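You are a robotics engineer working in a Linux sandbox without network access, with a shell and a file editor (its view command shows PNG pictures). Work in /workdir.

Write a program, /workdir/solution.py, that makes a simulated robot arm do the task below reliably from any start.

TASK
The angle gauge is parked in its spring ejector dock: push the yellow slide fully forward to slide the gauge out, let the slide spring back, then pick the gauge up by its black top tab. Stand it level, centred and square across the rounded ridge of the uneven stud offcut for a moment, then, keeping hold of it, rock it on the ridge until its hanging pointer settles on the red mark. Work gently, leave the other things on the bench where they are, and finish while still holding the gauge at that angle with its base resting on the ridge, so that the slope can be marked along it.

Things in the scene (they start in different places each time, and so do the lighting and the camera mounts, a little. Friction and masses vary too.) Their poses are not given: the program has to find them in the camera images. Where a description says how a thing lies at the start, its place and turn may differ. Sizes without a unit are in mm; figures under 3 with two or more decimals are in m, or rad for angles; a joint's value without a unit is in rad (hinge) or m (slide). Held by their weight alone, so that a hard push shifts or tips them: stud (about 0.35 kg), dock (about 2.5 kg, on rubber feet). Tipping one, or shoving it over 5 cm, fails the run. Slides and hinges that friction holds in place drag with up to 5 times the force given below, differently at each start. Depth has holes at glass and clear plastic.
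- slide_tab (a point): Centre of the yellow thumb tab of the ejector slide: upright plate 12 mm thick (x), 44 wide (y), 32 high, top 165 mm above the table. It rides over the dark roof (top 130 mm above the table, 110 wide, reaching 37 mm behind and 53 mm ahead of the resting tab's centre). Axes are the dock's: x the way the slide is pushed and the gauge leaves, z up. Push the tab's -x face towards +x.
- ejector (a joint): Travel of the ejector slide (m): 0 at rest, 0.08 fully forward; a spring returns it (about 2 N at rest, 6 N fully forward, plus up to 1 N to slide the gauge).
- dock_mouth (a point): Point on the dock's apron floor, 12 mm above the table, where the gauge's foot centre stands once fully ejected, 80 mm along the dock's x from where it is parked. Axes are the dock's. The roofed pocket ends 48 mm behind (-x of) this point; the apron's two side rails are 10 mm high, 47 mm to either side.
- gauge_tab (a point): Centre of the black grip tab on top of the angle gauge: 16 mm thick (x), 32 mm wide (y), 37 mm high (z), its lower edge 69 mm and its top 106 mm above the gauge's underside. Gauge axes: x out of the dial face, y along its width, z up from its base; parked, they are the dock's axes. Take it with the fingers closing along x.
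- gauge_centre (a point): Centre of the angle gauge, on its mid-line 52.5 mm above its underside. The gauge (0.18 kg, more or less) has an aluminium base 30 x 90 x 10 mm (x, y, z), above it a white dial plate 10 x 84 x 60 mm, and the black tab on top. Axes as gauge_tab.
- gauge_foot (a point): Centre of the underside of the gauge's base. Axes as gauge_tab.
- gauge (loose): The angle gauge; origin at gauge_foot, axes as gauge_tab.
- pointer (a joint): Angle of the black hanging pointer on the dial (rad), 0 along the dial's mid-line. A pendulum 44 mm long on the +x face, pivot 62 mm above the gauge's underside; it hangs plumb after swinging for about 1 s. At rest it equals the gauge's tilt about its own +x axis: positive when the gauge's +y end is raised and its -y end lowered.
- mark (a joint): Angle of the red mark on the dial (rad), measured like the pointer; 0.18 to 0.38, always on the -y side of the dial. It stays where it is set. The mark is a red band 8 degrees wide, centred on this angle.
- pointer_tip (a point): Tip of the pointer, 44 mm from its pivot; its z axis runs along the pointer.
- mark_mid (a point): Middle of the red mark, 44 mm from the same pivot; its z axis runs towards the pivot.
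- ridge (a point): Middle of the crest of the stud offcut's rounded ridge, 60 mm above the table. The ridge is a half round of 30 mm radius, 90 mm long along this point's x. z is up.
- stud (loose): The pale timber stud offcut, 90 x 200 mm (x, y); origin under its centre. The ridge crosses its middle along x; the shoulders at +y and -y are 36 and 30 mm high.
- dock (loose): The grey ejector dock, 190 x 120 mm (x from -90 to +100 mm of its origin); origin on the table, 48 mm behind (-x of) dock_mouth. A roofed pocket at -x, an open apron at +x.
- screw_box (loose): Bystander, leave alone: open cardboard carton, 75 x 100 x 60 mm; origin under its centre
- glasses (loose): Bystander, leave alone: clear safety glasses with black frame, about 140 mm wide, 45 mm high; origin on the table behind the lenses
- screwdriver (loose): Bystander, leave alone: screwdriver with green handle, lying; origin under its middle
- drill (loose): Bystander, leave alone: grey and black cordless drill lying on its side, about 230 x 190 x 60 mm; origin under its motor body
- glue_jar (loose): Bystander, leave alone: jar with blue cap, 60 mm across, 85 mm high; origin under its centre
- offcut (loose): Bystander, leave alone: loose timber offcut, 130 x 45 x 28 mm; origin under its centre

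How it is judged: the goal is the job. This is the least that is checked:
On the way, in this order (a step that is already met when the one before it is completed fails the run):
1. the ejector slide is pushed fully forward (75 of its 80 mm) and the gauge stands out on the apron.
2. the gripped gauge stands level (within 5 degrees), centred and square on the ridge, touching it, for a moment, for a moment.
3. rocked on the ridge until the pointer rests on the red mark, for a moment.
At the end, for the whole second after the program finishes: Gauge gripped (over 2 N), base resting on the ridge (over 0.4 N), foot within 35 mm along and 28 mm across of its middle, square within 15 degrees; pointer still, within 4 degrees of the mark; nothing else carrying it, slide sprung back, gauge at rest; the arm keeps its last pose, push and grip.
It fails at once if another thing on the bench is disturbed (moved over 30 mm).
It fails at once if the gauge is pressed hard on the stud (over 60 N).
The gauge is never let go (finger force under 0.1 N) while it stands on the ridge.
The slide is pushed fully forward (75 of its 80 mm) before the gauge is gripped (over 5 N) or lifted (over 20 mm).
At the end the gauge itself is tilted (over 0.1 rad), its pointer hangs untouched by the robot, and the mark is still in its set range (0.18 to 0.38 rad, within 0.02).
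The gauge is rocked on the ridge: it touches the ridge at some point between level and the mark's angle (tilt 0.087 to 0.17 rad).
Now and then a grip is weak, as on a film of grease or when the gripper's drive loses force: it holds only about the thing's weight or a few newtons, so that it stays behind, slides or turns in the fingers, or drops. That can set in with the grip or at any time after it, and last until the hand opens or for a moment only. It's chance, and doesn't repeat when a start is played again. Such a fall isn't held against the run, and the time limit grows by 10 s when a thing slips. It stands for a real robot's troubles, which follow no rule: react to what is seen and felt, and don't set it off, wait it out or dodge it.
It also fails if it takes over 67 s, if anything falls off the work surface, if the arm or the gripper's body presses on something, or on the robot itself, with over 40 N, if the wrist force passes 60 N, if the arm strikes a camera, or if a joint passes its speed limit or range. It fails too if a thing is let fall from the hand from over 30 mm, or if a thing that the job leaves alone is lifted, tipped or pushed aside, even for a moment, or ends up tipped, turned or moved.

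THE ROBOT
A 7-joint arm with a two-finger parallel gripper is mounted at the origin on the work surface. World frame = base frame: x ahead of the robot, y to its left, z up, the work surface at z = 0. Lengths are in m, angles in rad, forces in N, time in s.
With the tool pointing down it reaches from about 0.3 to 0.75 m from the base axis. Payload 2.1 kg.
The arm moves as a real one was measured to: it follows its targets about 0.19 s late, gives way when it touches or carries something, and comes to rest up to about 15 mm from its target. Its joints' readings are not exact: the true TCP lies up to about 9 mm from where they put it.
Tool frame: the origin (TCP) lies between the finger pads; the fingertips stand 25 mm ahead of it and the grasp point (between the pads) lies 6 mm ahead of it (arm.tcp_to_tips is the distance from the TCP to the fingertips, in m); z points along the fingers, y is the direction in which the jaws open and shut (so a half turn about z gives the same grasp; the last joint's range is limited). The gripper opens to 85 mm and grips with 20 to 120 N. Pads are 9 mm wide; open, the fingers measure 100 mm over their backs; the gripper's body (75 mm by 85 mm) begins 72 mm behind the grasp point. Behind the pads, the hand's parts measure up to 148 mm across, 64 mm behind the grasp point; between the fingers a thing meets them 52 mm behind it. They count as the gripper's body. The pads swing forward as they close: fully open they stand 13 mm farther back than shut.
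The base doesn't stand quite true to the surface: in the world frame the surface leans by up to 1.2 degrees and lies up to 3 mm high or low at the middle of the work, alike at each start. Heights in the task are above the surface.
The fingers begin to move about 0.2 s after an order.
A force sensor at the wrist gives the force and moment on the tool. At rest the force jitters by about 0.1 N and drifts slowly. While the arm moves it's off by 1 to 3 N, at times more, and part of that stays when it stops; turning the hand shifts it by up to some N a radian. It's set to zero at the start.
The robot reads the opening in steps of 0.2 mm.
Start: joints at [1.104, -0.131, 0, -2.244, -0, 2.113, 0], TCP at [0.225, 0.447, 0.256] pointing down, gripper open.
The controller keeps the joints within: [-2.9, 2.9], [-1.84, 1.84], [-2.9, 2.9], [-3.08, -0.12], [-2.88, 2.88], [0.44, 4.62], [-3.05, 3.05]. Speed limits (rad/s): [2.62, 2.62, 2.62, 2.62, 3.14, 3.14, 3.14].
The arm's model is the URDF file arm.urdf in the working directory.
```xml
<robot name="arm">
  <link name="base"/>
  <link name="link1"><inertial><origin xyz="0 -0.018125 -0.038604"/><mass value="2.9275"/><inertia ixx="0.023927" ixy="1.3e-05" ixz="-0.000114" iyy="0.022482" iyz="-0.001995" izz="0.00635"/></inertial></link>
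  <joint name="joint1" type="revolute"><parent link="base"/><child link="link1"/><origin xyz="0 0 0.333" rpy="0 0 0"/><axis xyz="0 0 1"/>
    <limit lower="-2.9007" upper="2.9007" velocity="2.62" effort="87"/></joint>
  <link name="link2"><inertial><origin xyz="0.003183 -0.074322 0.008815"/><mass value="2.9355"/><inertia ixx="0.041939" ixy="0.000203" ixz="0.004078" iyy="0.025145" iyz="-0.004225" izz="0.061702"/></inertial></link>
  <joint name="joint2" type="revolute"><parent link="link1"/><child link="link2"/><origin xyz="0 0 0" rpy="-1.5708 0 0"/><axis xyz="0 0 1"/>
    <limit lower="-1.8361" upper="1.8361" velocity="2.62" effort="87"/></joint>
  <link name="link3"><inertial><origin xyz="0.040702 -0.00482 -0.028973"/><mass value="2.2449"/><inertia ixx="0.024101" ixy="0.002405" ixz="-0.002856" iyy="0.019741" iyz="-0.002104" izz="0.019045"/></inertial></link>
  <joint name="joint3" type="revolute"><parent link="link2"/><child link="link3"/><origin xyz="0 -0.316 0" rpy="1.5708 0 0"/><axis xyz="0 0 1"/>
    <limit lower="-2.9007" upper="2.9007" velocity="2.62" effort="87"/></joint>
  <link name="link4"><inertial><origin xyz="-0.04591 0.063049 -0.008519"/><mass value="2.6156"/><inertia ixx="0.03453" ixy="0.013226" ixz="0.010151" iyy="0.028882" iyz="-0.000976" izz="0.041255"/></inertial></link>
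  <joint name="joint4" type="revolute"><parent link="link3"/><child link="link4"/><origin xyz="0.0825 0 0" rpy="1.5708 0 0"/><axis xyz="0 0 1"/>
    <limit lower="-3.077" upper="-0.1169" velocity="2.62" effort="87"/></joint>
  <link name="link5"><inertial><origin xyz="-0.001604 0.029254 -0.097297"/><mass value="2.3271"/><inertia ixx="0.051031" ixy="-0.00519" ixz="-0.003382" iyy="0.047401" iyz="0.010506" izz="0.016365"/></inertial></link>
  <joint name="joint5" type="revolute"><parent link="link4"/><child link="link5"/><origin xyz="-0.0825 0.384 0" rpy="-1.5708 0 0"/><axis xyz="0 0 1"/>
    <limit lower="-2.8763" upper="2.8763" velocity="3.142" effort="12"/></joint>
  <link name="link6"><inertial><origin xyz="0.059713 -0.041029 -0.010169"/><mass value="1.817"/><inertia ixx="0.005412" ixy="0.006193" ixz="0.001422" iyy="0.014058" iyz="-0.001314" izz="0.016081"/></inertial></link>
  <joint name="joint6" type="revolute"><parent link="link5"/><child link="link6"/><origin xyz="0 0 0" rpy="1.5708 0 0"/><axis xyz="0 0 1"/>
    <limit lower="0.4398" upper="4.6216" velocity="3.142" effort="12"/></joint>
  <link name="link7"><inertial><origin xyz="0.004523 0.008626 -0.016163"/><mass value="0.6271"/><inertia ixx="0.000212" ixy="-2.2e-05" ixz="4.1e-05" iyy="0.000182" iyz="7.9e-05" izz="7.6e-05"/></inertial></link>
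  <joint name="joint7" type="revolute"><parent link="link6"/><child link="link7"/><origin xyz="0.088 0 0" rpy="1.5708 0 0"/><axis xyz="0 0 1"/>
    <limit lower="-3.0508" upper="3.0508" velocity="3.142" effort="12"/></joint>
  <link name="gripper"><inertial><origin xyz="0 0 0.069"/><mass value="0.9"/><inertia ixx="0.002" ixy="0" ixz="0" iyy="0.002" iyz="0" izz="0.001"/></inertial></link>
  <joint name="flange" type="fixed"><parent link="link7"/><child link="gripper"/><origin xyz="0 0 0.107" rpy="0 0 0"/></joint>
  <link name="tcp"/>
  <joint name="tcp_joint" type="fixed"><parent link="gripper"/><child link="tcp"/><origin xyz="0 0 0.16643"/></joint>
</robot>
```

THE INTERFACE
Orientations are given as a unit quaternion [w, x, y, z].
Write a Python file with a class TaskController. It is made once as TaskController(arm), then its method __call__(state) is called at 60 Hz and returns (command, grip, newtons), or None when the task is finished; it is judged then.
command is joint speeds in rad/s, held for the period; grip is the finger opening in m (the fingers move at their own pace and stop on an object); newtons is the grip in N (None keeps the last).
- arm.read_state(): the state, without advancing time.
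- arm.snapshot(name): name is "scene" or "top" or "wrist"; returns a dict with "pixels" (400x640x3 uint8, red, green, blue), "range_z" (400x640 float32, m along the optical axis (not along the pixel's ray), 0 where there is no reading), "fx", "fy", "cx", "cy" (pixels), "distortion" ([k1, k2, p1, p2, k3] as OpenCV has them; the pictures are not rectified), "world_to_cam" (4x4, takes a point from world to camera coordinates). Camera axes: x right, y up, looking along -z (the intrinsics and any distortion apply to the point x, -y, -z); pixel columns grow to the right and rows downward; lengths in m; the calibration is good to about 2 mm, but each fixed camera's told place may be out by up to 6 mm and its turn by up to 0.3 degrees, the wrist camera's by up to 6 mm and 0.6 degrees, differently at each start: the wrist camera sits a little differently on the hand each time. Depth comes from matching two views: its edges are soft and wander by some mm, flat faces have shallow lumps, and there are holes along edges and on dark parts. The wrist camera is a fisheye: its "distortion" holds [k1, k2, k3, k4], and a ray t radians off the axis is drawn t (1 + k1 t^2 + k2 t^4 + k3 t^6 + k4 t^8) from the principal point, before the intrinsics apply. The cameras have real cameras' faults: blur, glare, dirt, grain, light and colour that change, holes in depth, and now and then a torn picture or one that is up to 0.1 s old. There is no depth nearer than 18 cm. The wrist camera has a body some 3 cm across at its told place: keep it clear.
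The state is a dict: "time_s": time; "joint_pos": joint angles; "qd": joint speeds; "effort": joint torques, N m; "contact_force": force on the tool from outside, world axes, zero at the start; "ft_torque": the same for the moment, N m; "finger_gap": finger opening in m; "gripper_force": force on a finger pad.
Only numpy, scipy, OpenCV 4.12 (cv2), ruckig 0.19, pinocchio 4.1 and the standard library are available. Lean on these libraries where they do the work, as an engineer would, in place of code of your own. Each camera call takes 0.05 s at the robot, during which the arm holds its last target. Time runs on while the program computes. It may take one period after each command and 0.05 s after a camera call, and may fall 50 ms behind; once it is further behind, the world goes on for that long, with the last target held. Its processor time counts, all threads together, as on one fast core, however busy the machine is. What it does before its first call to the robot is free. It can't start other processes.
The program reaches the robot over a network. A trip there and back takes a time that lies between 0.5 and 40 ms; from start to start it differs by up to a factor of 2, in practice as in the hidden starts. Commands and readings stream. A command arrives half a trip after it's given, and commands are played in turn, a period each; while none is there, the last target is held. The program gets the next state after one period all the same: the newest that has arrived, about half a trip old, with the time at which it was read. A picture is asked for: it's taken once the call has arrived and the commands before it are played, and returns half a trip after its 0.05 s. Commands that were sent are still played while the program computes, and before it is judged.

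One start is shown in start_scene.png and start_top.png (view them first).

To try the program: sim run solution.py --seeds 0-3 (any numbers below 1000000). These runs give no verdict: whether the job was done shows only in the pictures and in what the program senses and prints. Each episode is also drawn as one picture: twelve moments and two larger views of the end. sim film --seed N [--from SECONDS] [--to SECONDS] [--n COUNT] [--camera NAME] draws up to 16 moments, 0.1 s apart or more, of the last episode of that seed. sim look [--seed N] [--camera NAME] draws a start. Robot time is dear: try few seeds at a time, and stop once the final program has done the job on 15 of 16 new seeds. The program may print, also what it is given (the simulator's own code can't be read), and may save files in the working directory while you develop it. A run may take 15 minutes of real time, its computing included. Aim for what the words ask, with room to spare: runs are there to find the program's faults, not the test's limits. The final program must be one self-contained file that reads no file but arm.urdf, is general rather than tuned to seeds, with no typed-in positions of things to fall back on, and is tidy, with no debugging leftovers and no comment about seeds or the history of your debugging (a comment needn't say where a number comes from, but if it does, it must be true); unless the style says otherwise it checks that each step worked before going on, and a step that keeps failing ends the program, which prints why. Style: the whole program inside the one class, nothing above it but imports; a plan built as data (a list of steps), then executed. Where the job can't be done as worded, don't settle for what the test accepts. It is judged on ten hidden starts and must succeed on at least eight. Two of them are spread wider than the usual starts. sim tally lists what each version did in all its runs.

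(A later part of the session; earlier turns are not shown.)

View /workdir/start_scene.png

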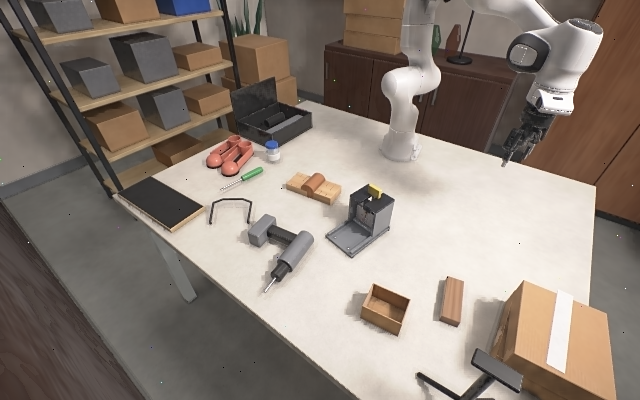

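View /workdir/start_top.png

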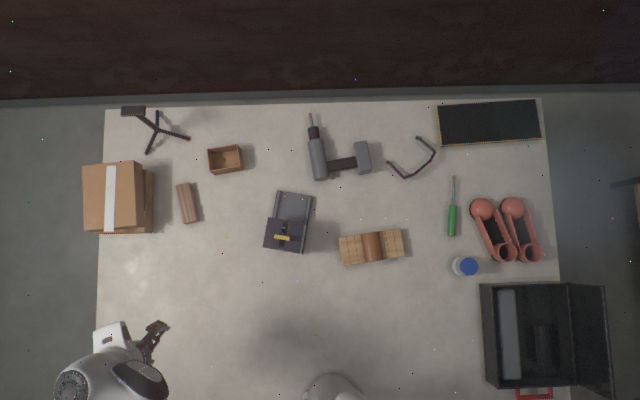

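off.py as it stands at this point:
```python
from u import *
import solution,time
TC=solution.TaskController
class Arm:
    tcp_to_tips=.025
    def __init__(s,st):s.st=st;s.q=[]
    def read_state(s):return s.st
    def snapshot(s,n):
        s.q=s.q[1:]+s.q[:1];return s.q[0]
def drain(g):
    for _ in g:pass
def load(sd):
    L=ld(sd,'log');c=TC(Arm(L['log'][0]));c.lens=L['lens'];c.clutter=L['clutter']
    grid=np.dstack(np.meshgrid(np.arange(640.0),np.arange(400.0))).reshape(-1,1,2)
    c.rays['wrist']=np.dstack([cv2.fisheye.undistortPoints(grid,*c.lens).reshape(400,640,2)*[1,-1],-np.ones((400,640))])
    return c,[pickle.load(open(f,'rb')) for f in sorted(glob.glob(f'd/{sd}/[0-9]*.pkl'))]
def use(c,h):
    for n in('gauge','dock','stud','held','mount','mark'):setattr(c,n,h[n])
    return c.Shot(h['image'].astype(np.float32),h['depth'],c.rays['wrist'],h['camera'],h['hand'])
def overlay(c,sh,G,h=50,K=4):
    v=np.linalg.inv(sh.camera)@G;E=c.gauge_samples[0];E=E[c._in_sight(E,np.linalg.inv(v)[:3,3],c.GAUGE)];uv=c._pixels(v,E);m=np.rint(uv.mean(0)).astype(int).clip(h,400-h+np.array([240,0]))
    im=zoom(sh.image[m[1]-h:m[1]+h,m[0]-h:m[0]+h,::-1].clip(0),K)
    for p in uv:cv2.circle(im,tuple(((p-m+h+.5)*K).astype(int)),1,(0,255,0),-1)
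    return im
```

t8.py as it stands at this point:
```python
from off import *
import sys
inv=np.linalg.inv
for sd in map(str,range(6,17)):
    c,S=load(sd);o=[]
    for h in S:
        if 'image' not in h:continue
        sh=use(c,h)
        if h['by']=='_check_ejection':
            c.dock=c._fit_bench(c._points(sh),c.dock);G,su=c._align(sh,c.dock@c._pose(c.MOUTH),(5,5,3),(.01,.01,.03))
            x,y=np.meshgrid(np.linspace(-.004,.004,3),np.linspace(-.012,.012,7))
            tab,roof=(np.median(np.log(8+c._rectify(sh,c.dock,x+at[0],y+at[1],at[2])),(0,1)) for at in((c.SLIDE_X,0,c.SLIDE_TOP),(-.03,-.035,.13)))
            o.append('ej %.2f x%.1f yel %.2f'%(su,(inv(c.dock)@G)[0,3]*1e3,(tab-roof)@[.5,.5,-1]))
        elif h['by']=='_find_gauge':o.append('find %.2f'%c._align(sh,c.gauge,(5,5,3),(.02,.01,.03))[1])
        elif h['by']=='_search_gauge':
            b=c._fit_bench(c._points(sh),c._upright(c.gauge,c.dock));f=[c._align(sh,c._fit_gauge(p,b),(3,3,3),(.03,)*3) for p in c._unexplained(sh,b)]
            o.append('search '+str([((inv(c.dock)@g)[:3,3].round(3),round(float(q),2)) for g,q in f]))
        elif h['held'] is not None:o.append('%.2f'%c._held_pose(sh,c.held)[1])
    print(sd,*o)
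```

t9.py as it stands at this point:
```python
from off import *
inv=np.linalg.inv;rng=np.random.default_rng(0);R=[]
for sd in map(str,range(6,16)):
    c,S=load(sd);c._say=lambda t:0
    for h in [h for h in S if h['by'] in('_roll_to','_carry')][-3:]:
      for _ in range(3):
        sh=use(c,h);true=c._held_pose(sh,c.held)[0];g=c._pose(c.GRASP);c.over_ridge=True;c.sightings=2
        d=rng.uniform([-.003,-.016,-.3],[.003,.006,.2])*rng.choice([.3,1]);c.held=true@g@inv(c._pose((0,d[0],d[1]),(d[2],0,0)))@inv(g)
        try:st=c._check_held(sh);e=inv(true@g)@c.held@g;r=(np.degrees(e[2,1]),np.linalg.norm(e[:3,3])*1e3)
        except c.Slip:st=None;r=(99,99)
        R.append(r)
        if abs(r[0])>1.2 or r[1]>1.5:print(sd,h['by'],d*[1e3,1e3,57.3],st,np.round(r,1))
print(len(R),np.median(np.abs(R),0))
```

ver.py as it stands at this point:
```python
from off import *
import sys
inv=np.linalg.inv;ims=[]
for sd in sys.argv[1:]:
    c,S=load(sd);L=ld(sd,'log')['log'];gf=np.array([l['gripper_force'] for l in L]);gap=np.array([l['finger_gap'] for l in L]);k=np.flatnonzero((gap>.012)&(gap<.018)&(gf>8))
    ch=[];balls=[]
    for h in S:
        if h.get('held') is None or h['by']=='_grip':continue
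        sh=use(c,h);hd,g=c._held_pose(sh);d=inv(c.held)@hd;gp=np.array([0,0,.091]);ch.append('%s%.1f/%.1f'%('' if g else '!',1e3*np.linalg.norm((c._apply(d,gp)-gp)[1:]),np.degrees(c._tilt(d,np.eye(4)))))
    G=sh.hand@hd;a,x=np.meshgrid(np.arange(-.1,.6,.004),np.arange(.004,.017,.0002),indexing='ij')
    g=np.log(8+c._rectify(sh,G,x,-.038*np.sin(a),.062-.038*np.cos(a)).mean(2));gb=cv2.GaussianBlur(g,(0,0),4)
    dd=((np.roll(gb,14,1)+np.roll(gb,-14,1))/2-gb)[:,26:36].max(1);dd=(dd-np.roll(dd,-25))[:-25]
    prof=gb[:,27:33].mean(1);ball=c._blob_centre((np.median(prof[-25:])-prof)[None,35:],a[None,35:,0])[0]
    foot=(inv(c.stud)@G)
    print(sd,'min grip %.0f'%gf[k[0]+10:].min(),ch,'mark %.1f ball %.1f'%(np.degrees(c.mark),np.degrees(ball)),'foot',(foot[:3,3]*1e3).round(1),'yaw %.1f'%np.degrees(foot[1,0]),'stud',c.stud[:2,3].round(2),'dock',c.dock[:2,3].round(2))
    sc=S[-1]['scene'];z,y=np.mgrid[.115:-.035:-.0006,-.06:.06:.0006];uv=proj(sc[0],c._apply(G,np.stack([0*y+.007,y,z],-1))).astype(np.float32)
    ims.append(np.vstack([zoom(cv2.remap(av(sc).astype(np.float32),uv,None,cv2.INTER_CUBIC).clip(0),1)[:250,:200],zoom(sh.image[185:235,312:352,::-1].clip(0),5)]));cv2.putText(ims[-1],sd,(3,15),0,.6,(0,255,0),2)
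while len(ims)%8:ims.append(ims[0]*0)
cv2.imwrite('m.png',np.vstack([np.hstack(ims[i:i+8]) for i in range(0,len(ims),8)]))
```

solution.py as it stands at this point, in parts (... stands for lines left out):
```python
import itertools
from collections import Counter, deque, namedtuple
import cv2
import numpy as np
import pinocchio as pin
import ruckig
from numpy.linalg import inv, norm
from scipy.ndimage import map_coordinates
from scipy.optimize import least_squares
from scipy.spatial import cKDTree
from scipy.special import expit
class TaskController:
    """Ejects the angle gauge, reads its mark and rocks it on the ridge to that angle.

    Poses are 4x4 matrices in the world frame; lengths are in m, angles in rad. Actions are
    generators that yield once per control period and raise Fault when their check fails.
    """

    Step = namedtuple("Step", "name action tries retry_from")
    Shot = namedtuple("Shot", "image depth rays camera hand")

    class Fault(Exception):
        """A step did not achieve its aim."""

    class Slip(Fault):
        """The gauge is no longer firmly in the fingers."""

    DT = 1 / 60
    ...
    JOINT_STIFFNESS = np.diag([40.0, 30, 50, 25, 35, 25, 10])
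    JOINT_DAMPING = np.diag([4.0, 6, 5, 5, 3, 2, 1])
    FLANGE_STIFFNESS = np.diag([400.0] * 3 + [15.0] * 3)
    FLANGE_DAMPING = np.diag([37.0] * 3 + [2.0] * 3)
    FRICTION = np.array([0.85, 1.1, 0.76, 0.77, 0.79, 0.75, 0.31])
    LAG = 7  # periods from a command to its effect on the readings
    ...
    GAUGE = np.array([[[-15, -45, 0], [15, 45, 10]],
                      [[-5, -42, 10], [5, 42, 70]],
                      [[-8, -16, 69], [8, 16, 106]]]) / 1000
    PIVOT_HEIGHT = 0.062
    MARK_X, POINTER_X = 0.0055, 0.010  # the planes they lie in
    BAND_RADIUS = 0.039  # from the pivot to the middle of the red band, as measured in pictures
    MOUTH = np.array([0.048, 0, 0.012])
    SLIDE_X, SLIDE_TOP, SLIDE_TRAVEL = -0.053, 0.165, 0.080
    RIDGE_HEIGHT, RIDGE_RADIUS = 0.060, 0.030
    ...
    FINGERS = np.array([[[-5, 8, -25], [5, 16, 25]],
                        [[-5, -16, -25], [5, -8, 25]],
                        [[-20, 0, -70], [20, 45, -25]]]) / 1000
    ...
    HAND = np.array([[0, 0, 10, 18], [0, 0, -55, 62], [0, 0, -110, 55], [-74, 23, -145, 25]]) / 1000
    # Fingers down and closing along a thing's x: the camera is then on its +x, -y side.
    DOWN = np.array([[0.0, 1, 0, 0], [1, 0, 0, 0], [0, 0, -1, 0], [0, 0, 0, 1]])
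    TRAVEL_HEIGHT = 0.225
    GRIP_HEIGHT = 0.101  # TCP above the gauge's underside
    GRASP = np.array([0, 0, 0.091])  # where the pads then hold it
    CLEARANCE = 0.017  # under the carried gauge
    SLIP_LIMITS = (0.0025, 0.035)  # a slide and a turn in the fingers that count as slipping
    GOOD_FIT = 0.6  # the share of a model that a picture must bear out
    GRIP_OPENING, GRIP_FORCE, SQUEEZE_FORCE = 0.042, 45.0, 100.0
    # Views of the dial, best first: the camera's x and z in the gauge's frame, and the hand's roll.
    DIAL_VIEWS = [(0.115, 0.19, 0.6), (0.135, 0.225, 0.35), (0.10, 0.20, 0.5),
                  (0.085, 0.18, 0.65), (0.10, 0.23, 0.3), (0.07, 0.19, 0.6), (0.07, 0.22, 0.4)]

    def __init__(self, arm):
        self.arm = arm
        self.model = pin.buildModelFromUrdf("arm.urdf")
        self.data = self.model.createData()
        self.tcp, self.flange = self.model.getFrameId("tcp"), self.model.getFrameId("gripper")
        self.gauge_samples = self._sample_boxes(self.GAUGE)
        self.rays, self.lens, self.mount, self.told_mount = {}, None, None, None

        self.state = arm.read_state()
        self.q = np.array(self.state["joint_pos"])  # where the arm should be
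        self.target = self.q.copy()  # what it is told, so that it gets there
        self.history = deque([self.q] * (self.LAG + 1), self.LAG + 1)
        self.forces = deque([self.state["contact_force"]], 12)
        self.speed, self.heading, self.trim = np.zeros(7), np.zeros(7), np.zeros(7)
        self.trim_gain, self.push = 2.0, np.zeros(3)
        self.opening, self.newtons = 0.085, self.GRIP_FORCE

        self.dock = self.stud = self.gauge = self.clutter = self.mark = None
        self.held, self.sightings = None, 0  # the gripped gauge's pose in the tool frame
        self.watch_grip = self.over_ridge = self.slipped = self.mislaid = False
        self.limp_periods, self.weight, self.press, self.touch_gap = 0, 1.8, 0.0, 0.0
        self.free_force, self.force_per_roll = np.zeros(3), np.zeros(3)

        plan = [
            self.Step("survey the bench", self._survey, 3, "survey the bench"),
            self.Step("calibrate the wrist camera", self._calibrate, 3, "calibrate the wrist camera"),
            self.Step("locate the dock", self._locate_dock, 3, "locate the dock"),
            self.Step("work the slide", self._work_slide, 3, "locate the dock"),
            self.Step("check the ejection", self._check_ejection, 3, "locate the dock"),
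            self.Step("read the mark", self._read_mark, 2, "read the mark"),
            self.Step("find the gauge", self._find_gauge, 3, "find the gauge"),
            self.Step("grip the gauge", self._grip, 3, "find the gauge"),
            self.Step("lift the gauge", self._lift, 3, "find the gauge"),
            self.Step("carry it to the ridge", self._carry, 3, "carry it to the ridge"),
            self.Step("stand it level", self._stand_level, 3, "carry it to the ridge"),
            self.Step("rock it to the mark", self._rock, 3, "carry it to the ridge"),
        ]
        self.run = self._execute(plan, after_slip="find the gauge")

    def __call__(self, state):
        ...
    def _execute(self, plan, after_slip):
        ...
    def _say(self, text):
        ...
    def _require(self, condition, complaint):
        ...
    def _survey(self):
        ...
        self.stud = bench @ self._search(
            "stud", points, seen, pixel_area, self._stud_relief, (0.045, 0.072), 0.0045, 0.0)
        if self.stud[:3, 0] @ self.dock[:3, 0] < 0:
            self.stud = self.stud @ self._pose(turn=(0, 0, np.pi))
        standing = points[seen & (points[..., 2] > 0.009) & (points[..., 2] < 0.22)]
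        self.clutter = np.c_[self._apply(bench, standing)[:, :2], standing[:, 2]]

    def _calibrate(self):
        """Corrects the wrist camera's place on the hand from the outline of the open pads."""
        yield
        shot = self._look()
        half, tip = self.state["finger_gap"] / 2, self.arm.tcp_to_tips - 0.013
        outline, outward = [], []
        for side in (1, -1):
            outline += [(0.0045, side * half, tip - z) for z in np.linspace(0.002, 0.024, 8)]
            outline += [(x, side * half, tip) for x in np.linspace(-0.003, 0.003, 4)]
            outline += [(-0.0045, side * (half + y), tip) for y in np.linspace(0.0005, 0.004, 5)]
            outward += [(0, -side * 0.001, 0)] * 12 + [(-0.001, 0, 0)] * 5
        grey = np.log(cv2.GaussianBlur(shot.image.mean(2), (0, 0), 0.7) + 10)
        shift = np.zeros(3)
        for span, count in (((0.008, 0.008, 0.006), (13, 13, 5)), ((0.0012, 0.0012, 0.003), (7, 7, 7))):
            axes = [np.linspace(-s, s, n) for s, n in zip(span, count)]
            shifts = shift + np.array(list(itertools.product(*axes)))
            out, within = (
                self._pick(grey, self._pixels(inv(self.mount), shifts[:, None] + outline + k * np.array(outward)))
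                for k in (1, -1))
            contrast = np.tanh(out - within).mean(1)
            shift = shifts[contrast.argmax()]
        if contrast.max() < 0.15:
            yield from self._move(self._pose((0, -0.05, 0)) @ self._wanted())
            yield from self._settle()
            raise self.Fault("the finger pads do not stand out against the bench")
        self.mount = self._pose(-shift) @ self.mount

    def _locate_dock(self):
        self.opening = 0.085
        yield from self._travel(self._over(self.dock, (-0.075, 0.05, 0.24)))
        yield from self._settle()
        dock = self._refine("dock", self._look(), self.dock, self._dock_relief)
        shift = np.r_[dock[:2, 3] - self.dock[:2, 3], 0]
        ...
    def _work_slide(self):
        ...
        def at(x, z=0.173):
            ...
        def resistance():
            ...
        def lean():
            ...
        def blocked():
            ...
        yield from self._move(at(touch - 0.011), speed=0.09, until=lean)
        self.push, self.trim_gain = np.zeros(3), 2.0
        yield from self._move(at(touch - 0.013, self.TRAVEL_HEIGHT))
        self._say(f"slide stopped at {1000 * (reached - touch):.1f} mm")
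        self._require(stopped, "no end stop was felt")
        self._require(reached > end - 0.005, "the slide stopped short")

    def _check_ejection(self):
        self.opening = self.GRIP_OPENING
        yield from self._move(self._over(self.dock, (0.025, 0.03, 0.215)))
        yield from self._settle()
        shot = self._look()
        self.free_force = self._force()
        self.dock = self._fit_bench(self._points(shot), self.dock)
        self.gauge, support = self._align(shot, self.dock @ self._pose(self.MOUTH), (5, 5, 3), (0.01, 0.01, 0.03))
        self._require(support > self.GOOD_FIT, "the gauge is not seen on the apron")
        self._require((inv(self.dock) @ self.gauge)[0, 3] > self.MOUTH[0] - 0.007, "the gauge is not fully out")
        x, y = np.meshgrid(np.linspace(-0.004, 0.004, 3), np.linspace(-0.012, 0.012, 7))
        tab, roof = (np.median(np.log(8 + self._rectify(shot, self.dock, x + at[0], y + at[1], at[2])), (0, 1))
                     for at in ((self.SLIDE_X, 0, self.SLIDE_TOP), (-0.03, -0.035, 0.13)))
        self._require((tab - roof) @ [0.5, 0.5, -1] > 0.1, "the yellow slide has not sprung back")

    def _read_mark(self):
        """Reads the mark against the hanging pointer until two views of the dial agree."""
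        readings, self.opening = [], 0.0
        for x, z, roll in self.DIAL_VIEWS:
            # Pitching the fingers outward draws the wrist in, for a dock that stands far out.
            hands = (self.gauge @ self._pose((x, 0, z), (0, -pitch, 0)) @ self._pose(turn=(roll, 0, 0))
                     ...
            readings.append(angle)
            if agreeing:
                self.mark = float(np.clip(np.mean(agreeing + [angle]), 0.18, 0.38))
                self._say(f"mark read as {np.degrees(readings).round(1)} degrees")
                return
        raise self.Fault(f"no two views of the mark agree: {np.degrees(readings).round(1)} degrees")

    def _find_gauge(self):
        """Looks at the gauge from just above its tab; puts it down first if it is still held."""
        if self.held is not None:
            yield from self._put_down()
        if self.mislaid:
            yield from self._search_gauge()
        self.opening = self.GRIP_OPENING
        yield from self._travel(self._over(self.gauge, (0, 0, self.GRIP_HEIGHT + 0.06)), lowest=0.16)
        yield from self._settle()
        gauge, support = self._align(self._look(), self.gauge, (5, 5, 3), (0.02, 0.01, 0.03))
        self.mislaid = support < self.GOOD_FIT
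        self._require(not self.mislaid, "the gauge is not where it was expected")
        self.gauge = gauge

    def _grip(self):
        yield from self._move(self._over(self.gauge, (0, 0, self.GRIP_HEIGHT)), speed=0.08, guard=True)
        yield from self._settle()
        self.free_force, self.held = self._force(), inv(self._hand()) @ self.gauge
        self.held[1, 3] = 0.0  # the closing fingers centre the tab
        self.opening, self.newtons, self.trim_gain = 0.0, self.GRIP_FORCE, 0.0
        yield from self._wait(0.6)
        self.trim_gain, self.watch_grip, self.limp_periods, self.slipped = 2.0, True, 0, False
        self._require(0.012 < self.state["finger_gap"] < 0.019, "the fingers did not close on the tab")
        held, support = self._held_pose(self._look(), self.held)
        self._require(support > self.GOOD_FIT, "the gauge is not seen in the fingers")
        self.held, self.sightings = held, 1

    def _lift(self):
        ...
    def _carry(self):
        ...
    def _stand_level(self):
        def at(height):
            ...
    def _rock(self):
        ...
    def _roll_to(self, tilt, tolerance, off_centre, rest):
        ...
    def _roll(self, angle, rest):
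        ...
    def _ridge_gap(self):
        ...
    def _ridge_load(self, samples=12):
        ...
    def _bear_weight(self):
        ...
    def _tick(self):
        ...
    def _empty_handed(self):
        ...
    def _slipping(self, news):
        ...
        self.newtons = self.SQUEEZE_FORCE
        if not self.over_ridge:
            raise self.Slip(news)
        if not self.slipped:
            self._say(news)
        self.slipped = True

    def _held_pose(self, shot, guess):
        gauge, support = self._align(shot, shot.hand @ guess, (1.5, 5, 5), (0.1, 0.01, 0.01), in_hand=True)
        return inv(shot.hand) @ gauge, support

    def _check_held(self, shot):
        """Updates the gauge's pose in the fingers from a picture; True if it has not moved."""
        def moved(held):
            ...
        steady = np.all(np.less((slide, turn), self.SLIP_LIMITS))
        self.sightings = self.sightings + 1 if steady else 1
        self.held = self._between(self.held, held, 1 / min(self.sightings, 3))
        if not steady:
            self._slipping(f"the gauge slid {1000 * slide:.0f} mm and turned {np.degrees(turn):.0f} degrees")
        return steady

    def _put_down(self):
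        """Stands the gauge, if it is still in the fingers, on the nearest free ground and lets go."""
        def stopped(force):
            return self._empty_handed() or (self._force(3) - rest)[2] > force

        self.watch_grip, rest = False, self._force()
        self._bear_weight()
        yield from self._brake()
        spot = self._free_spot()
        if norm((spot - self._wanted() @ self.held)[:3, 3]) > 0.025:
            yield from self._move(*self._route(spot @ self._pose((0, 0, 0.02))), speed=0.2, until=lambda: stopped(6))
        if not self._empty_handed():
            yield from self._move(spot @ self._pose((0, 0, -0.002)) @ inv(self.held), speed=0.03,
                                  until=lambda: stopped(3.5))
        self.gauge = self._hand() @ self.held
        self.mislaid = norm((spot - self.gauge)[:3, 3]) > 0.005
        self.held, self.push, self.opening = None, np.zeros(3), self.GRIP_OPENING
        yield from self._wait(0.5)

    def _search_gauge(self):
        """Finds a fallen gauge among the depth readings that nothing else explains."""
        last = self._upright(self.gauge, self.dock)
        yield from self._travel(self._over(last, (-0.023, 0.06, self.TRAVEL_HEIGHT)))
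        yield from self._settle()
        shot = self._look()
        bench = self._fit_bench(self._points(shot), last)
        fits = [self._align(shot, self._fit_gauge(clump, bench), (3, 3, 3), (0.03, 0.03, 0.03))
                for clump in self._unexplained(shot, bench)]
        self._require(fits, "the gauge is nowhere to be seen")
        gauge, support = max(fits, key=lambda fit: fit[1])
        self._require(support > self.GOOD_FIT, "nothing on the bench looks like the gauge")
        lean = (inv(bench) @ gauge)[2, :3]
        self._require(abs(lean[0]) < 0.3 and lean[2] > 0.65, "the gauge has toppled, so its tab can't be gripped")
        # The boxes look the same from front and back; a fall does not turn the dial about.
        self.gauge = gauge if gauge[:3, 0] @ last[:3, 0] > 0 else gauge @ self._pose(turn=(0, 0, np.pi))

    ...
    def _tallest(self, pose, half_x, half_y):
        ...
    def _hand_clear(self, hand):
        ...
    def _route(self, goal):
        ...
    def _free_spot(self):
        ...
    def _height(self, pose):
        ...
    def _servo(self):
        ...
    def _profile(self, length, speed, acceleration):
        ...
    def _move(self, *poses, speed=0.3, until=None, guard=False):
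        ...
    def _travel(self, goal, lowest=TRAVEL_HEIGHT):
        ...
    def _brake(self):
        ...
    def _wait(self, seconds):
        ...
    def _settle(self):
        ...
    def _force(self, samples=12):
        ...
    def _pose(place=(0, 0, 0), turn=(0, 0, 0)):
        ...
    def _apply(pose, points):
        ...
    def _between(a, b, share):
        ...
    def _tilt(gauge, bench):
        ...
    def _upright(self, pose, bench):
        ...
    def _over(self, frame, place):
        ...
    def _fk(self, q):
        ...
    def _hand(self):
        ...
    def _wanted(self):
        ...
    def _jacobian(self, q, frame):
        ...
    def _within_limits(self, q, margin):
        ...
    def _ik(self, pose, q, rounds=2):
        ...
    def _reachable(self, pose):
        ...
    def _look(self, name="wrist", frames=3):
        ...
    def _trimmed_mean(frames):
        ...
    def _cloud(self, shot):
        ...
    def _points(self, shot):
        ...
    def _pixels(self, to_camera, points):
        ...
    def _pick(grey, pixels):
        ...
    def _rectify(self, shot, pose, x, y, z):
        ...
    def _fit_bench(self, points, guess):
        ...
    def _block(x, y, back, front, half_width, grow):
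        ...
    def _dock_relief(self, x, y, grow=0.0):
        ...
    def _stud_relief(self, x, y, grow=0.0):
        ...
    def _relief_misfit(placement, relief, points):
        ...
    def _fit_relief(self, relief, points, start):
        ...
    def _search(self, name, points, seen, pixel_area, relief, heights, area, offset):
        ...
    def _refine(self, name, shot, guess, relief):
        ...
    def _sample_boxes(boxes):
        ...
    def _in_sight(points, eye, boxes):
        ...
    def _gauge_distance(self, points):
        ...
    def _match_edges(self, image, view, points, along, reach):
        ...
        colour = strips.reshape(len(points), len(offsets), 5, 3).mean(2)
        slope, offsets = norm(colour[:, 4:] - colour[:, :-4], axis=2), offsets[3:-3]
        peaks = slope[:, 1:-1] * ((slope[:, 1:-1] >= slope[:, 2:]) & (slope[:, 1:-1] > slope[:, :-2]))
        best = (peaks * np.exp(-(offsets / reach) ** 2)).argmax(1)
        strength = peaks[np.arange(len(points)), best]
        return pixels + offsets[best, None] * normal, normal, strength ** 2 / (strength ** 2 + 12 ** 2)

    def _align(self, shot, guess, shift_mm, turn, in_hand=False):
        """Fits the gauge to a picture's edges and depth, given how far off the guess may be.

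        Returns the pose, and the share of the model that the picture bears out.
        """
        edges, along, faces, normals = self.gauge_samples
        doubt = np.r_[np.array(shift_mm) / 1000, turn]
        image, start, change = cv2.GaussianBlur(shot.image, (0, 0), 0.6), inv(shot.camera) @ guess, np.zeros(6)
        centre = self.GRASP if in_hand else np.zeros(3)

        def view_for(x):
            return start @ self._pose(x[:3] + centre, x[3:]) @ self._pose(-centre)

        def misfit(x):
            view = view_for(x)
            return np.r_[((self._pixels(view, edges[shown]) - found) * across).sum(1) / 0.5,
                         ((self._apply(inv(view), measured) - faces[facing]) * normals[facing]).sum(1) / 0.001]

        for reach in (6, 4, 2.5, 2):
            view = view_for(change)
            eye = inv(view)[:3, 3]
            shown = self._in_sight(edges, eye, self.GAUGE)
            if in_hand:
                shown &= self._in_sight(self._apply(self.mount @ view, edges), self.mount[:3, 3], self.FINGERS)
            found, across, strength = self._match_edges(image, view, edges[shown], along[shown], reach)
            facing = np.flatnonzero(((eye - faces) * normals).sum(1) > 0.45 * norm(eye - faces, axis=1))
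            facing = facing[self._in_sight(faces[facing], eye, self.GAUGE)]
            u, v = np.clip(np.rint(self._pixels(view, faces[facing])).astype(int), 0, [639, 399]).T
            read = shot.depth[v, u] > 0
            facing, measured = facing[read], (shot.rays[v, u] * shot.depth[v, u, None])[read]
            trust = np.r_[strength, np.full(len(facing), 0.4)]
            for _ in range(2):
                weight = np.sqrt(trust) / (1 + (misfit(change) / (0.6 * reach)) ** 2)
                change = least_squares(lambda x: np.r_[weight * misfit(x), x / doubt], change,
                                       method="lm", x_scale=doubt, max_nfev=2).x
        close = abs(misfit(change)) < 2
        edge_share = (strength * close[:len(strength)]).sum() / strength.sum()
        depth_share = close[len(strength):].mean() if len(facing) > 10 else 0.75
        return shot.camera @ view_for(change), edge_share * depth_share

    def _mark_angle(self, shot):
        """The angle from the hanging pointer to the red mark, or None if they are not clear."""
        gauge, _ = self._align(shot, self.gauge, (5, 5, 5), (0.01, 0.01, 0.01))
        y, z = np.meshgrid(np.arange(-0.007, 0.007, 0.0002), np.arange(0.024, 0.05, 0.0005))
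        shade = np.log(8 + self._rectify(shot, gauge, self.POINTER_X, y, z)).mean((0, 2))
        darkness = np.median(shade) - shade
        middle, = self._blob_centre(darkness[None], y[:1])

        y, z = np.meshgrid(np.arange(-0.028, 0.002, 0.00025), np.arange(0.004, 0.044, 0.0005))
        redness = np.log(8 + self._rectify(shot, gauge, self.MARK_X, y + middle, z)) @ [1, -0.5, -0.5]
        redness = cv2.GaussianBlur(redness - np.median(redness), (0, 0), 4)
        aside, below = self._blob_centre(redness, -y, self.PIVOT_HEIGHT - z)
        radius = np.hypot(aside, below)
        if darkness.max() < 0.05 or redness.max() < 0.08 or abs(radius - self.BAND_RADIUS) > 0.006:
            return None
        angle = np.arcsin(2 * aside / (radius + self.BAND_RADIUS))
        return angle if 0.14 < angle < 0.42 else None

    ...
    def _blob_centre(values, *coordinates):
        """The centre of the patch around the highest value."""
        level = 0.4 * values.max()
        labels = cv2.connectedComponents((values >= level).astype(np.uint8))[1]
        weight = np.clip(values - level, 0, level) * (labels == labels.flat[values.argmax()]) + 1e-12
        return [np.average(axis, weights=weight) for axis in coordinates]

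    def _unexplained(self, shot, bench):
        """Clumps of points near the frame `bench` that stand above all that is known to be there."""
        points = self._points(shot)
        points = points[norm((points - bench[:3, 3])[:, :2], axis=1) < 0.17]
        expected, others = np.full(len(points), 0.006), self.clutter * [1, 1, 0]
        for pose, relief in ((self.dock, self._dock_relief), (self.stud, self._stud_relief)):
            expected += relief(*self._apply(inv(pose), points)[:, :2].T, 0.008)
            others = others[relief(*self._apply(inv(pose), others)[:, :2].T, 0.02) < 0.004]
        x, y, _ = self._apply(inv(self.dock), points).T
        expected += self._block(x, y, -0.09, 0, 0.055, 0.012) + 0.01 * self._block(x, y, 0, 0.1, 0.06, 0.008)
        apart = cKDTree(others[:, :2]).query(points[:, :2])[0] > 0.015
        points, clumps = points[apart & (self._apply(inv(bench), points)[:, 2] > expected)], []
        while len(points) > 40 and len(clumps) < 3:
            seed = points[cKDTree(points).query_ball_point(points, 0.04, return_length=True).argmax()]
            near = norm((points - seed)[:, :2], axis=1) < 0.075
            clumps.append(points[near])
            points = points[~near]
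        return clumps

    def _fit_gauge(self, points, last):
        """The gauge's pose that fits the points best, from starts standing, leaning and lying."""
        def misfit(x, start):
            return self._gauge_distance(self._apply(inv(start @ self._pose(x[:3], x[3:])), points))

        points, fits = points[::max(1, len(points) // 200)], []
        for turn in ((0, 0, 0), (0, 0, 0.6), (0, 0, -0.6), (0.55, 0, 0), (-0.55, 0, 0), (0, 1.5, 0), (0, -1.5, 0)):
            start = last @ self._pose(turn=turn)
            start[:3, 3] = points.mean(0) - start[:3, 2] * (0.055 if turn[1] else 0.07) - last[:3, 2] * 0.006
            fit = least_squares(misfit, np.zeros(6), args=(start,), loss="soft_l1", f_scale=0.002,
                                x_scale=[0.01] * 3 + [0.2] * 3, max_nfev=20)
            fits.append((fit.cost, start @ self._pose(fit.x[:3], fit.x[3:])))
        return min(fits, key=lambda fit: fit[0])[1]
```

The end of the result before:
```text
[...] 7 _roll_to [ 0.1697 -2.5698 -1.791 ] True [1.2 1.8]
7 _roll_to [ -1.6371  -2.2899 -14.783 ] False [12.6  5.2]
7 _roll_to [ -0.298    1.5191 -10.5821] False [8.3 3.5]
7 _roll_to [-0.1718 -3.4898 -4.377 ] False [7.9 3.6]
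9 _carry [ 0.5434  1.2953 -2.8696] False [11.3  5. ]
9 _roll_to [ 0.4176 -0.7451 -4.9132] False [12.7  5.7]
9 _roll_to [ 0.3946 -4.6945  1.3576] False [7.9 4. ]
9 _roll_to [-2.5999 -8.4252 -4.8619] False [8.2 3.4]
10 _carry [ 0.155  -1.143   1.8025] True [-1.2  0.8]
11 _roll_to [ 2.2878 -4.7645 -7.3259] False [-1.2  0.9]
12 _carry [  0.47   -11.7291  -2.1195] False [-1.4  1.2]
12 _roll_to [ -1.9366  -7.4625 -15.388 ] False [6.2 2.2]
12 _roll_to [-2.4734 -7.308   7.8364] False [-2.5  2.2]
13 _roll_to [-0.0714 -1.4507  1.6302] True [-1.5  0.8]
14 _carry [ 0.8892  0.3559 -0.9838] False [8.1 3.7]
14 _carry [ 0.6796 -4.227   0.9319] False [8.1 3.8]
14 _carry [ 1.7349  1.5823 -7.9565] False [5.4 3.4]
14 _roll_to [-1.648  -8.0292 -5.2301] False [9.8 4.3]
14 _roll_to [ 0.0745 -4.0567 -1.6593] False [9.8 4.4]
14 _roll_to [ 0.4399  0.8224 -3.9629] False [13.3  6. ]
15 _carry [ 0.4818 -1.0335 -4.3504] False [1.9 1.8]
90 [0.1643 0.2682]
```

```bash
cd /workdir; python - <<'E'
s=open('solution.py').read()
s=s.replace("        close = abs(misfit(change)) < 2\n","        self.dbg=(misfit(change),strength,edges[shown],along[shown],faces[facing])\n        close = abs(misfit(change)) < 2\n")
open('sol_dbg.py','w').write(s)
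E
cat > t10.py <<'E'
import sol_dbg,sys;sys.modules['solution']=sol_dbg
from off import *
import itertools
inv=np.linalg.inv;rows=[];ims=[]
for sd in map(str,range(6,16)):
    c,S=load(sd)
    for n,h in enumerate([h for h in S if h['by'] in('_roll_to','_carry','_lift')][-4:]):
        sh=use(c,h);g=c._pose(c.GRASP);true=c._held_pose(sh,c.held)[0]
        P=c._points(sh);L=c._apply(inv(sh.hand@true),P);P=P[(abs(L[:,0])<.012)&(np.hypot(L[:,1],L[:,2]-.09)<.13)]
        if h['by']!='_lift':
            q=c._apply(inv(c.stud),P);P=P[q[:,2]>c._stud_relief(q[:,0],q[:,1],.003)+.006]
        else:P=P[c._apply(inv(c.dock),P)[:,2]>.028]
        for z,turn in [(0,0)]+list(itertools.product((.006,-.006,-.016),(-.3,-.18,-.07,.07,.18,.3))):
            hd,su=c._held_pose(sh,true@g@c._pose((0,0,z),(turn,0,0))@inv(g));e=inv(true@g)@hd@g;m,st,E,A,Fa=c.dbg;ne=len(st)
            ker=1/(1+(m/1.5)**2);cross=A[:,0]==1;d=abs(c._gauge_distance(c._apply(inv(sh.hand@hd),P)))
            rows.append([int(sd)*10+n,np.degrees(e[2,1]),np.linalg.norm(e[:3,3])*1e3,su,(st*ker[:ne]).mean(),(st*ker[:ne])[cross].mean(),ker[ne:].sum(),(abs(m[ne:])>4).sum(),(1/(1+(d/.001)**2)).mean(),ker[ne:].mean() if len(Fa) else 0,(st*ker[:ne]).sum()/st.sum(),ker[ne:][Fa[:,2]<.02].sum()])
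R=np.array(rows);np.save('R.npy',R);ok=(abs(R[:,1])<1.5)&(R[:,2]<1.5);bad=(abs(R[:,1])>3)|(R[:,2]>4)
print(ok.sum(),bad.sum(),len(R))
for k,n in zip(range(3,12),'support edge cross ndepth nout cover dmean eshare nbase'.split()):
    print(n,np.percentile(R[ok,k],[0,5,50,95]).round(2),np.percentile(R[bad,k],[5,50,95,100]).round(2),'wrong picks',sum(bad[R[:,0]==i][R[R[:,0]==i,k].argmax()] for i in np.unique(R[:,0])))
E
python t10.py
```

```text
197 544 760
support [0.55 0.62 0.77 0.92] [0.   0.35 0.72 0.89] wrong picks 10
edge [0.5  0.59 0.66 0.73] [0.39 0.5  0.62 0.72] wrong picks 12
cross [0.29 0.41 0.6  0.72] [0.09 0.32 0.54 0.72] wrong picks 6
ndepth [ 6.15  9.44 23.62 40.18] [ 0.    8.88 31.13 38.74] wrong picks 6
nout [0. 0. 2. 5.] [ 0. 18. 58. 90.] wrong picks 40
cover [0.36 0.56 0.78 0.83] [0.01 0.3  0.61 0.75] wrong picks 1
dmean [0.44 0.65 0.79 0.88] [0.   0.24 0.83 1.  ] wrong picks 21
eshare [0.7  0.72 0.77 0.82] [0.64 0.69 0.77 0.83] wrong picks 17
nbase [ 4.39  8.   13.08 17.71] [ 0.    0.46 11.2  18.33] wrong picks 7
```

```bash
cd /workdir; python - <<'E'
s=open('solution.py').read()
def rep(a,b):
    global s
    assert s.count(a)==1,a
    s=s.replace(a,b)
def sect(a,b,new):
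    global s
    i=s.index(a);j=s.index(b,i);s=s[:i]+new+s[j:]
rep('''    Shot = namedtuple("Shot", "image depth rays camera hand")
''','''    Shot = namedtuple("Shot", "image depth rays camera hand")
    Fit = namedtuple("Fit", "pose cover sharpness")
''')
rep("GOOD_FIT = 0.6  # the share of a model that a picture must bear out","GOOD_COVER = 0.4  # the share of the depth readings around it that a fitted gauge must explain")
sect("        self.gauge, support = self._align(shot, self.dock @","        self._require((inv(self.dock)",'''        self.gauge, cover, _ = self._align(
            shot, self.dock @ self._pose(self.MOUTH), (5, 5, 3), (0.01, 0.01, 0.03), self._unexplained(shot))
        self._require(cover > self.GOOD_COVER, "the gauge is not seen on the apron")
''')
rep('''        gauge, support = self._align(self._look(), self.gauge, (5, 5, 3), (0.02, 0.01, 0.03))
        self.mislaid = support < self.GOOD_FIT
''','''        shot = self._look()
        gauge, cover, _ = self._align(shot, self.gauge, (5, 5, 3), (0.02, 0.01, 0.03), self._unexplained(shot))
        self.mislaid = cover < self.GOOD_COVER
''')
rep('''        held, support = self._held_pose(self._look(), self.held)
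        self._require(support > self.GOOD_FIT, "the gauge is not seen in the fingers")
        self.held, self.sightings = held, 1
''','''        held = self._fit_held(self._look(), self.held).pose
        self._require(np.less(self._moved(held), (0.006, 0.07)).all(), "the gauge shifted as the fingers closed")
        self.held, self.sightings = held, 1
''')
sect("    def _held_pose","    def _put_down",'''    def _fit_held(self, shot, guess, loose=None):
        fit = self._align(shot, shot.hand @ guess, (1.5, 5, 5), (0.1, 0.01, 0.01), loose, in_hand=True)
        return fit._replace(pose=inv(shot.hand) @ fit.pose)

    def _moved(self, held):
        """How far a pose in the fingers has slid and turned from the one known."""
        change = inv(self.held) @ held
        return norm((self._apply(change, self.GRASP) - self.GRASP)[1:]), abs(self._tilt(change, np.eye(4)))

    def _check_held(self, shot):
        """Updates the gauge's pose in the fingers from a picture; True if it has not moved."""
        def merit(fit):
            return fit.cover + 0.5 * fit.sharpness

        loose, grasp = self._unexplained(shot), self._pose(self.GRASP)
        fit = self._fit_held(shot, self.held, loose)
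        if fit.cover < 0.7 or np.greater(self._moved(fit.pose), self.SLIP_LIMITS).any():
            guesses = (self.held @ grasp @ self._pose((0, 0, z), (turn, 0, 0)) @ inv(grasp) for z, turn in
                       itertools.product((0.003, -0.005, -0.014), (-0.28, -0.17, -0.06, 0.05, 0.16)))
            rival = max((self._fit_held(shot, guess, loose) for guess in guesses), key=merit)
            if merit(rival) > merit(fit) + 0.08:
                fit = rival
        slide, turn = self._moved(fit.pose)
        steady = np.less((slide, turn), self.SLIP_LIMITS).all()
        if fit.cover < self.GOOD_COVER and not (steady and fit.sharpness > 0.4):
            raise self.Slip("the gauge is not seen where it was held")
        self.sightings = self.sightings + 1 if steady else 1
        self.held = self._between(self.held, fit.pose, 1 / min(self.sightings, 3))
        if not steady:
            self._slipping(f"the gauge slid {1000 * slide:.0f} mm and turned {np.degrees(turn):.0f} degrees")
        return steady

''')
sect("        fits = [self._align(shot, self._fit_gauge","        lean =",'''        loose = self._unexplained(shot)
        fits = [self._align(shot, self._fit_gauge(clump, bench), (3, 3, 3), (0.03, 0.03, 0.03), loose)
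                for clump in self._clumps(loose[norm((loose - last[:3, 3])[:, :2], axis=1) < 0.17])]
        self._require(fits, "the gauge is nowhere to be seen")
        gauge, cover, _ = max(fits, key=lambda fit: fit.cover + fit.sharpness)
        self._require(cover > self.GOOD_COVER, "nothing on the bench looks like the gauge")
''')
rep("def _align(self, shot, guess, shift_mm, turn, in_hand=False):","def _align(self, shot, guess, shift_mm, turn, loose=None, in_hand=False):")
rep("Returns the pose, and the share of the model that the picture bears out.","""The fit's cover is the share of the `loose` points around the gauge that lie on it, and its
        sharpness is how well the edges that run along the gauge's x are matched.""")
sect("        close = abs(misfit(change)) < 2","    def _mark_angle",'''        pose, cover = shot.camera @ view_for(change), 0.0
        matched = strength / (1 + (misfit(change)[:len(strength)] / 1.5) ** 2)
        if loose is not None:
            local = self._apply(inv(pose), loose)
            local = local[(abs(local - [0, 0, 0.05]) < [0.016, 0.08, 0.08]).all(1)]
            cover = np.sum(1 / (1 + (self._gauge_distance(local) / 0.001) ** 2)) / max(len(local), 60)
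        return self.Fit(pose, cover, matched[along[shown, 0] == 1].mean())

''')
rep("gauge, _ = self._align(shot, self.gauge, (5, 5, 5), (0.01, 0.01, 0.01))","gauge = self._align(shot, self.gauge, (5, 5, 5), (0.01, 0.01, 0.01)).pose")
sect("    def _unexplained","    def _fit_gauge",'''    def _unexplained(self, shot):
        """The points under the hand that stand above the bench and all that is known to be on it."""
        points = self._points(shot)
        bench = self._fit_bench(points, self._upright(shot.camera, self.dock))
        height = self._apply(inv(bench), points)[:, 2]
        raised = (height > 0.006) & (norm((points - shot.camera[:3, 3])[:, :2], axis=1) < 0.22)
        points, height, others = points[raised], height[raised], self.clutter * [1, 1, 0]
        for pose, relief in ((self.dock, self._dock_relief), (self.stud, self._stud_relief)):
            height -= relief(*self._apply(inv(pose), points)[:, :2].T, 0.008)
            others = others[relief(*self._apply(inv(pose), others)[:, :2].T, 0.02) < 0.004]
        x, y, _ = self._apply(inv(self.dock), points).T
        pocket, rails = self._block(x, y, -0.09, 0, 0.055, 0.012), self._block(x, y, 0, 0.1, 0.06, 0.008)
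        height -= 0.1 * pocket + 0.01 * rails
        apart = np.isinf(cKDTree(others[:, :2]).query(points[:, :2], distance_upper_bound=0.015)[0])
        return points[apart & (height > 0.006)]

    @staticmethod
    def _clumps(points):
        """Up to three gauge-sized groups of points, the densest first."""
        clumps = []
        while len(points) > 40 and len(clumps) < 3:
            seed = points[cKDTree(points).query_ball_point(points, 0.04, return_length=True).argmax()]
            near = norm((points - seed)[:, :2], axis=1) < 0.075
            clumps.append(points[near])
            points = points[~near]
        return clumps

''')
open('solution.py','w').write(s)
E
cat > t8.py <<'E'
from off import *
import sys
inv=np.linalg.inv
for sd in sys.argv[1:]:
    c,S=load(sd);o=[];f=lambda x:'%.2f/%.2f'%x[1:]
    for h in S:
        if 'image' not in h or h['by'] in('_survey','_calibrate','_locate_dock','_read_mark','_grip'):continue
        sh=use(c,h);lo=c._unexplained(sh)
        if h['by']=='_check_ejection':o.append('ej '+f(c._align(sh,c.dock@c._pose(c.MOUTH),(5,5,3),(.01,.01,.03),lo)))
        elif h['by']=='_find_gauge':o.append('find '+f(c._align(sh,c.gauge,(5,5,3),(.02,.01,.03),lo)))
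        elif h['by']=='_search_gauge':
            b=c._fit_bench(c._points(sh),c._upright(c.gauge,c.dock));F=[c._align(sh,c._fit_gauge(p,b),(3,3,3),(.03,)*3,lo) for p in c._clumps(lo)]
            o.append('search '+str([((inv(c.dock)@g.pose)[:3,3].round(3),f(g)) for g in F]))
        elif h['held'] is not None:o.append(f(c._fit_held(sh,c.held,lo)))
    print(sd,*o)
E
python t8.py 6 7 8 9 10 11 12 13 14 15 16; sed -i 's/c._held_pose(sh,c.held)\[0\]/c._fit_held(sh,c.held)[0]/' t9.py; sed -i 's/c._held_pose(sh)/c._fit_held(sh,c.held)[:2]/' ver.py ver2.py; python t9.py
```

```text
6 ej 0.67/0.30 find 0.80/0.63 0.82/0.63 0.69/0.67 0.59/0.64 0.57/0.44
7 ej 0.75/0.67 find 0.82/0.56 0.79/0.65 0.78/0.68 0.74/0.66 0.77/0.54
8 ej 0.72/0.36 find 0.82/0.69 0.80/0.64 0.77/0.63 0.79/0.66 0.78/0.60
9 ej 0.73/0.43 find 0.80/0.52 0.80/0.54 0.78/0.60 0.78/0.59 0.77/0.33
10 ej 0.76/0.83 find 0.82/0.66 0.81/0.74 0.79/0.62 0.79/0.62 0.78/0.54
11 ej 0.73/0.67 find 0.81/0.63 0.81/0.57 0.82/0.69 0.82/0.65 0.81/0.62
12 ej 0.71/0.35 find 0.82/0.55 0.76/0.59 0.69/0.56 0.69/0.45 0.72/0.42
13 ej 0.75/0.69 find 0.73/0.58 0.77/0.72 0.74/0.70 0.66/0.68 0.73/0.61
14 ej 0.72/0.61 find 0.80/0.64 0.82/0.65 0.81/0.60 0.82/0.59 0.77/0.55
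15 ej 0.74/0.43 find 0.78/0.63 0.78/0.63 search [(array([0.049, 0.003, 0.012]), '0.74/0.81')] find 0.81/0.67 0.76/0.59 0.64/0.48 0.71/0.48 0.81/0.50
16 ej 0.69/0.40 find 0.83/0.65 0.76/0.66 search [(array([0.051, 0.171, 0.002]), '0.70/0.57')] find 0.00/0.18 search [(array([0.054, 0.168, 0.001]), '0.72/0.67')] find 0.76/0.55 0.41/0.43 search [(array([ 0.077,  0.167, -0.   ]), '0.69/0.61')] find 0.77/0.50 0.72/0.50 0.79/0.68 0.69/0.63 0.76/0.74
6 _roll_to [ 1.1133 -1.6899  2.534 ] True [-1.9  1.3]
7 _roll_to [ 0.1697 -2.5698 -1.791 ] True [1.2 1.8]
10 _carry [ 0.155  -1.143   1.8025] True [-1.2  0.8]
10 _roll_to [ 0.759   5.0997 -6.6066] False [-1.3  1.1]
12 _roll_to [-2.4734 -7.308   7.8364] False [-2.5  2.2]
90 [0.0882 0.2165]
```

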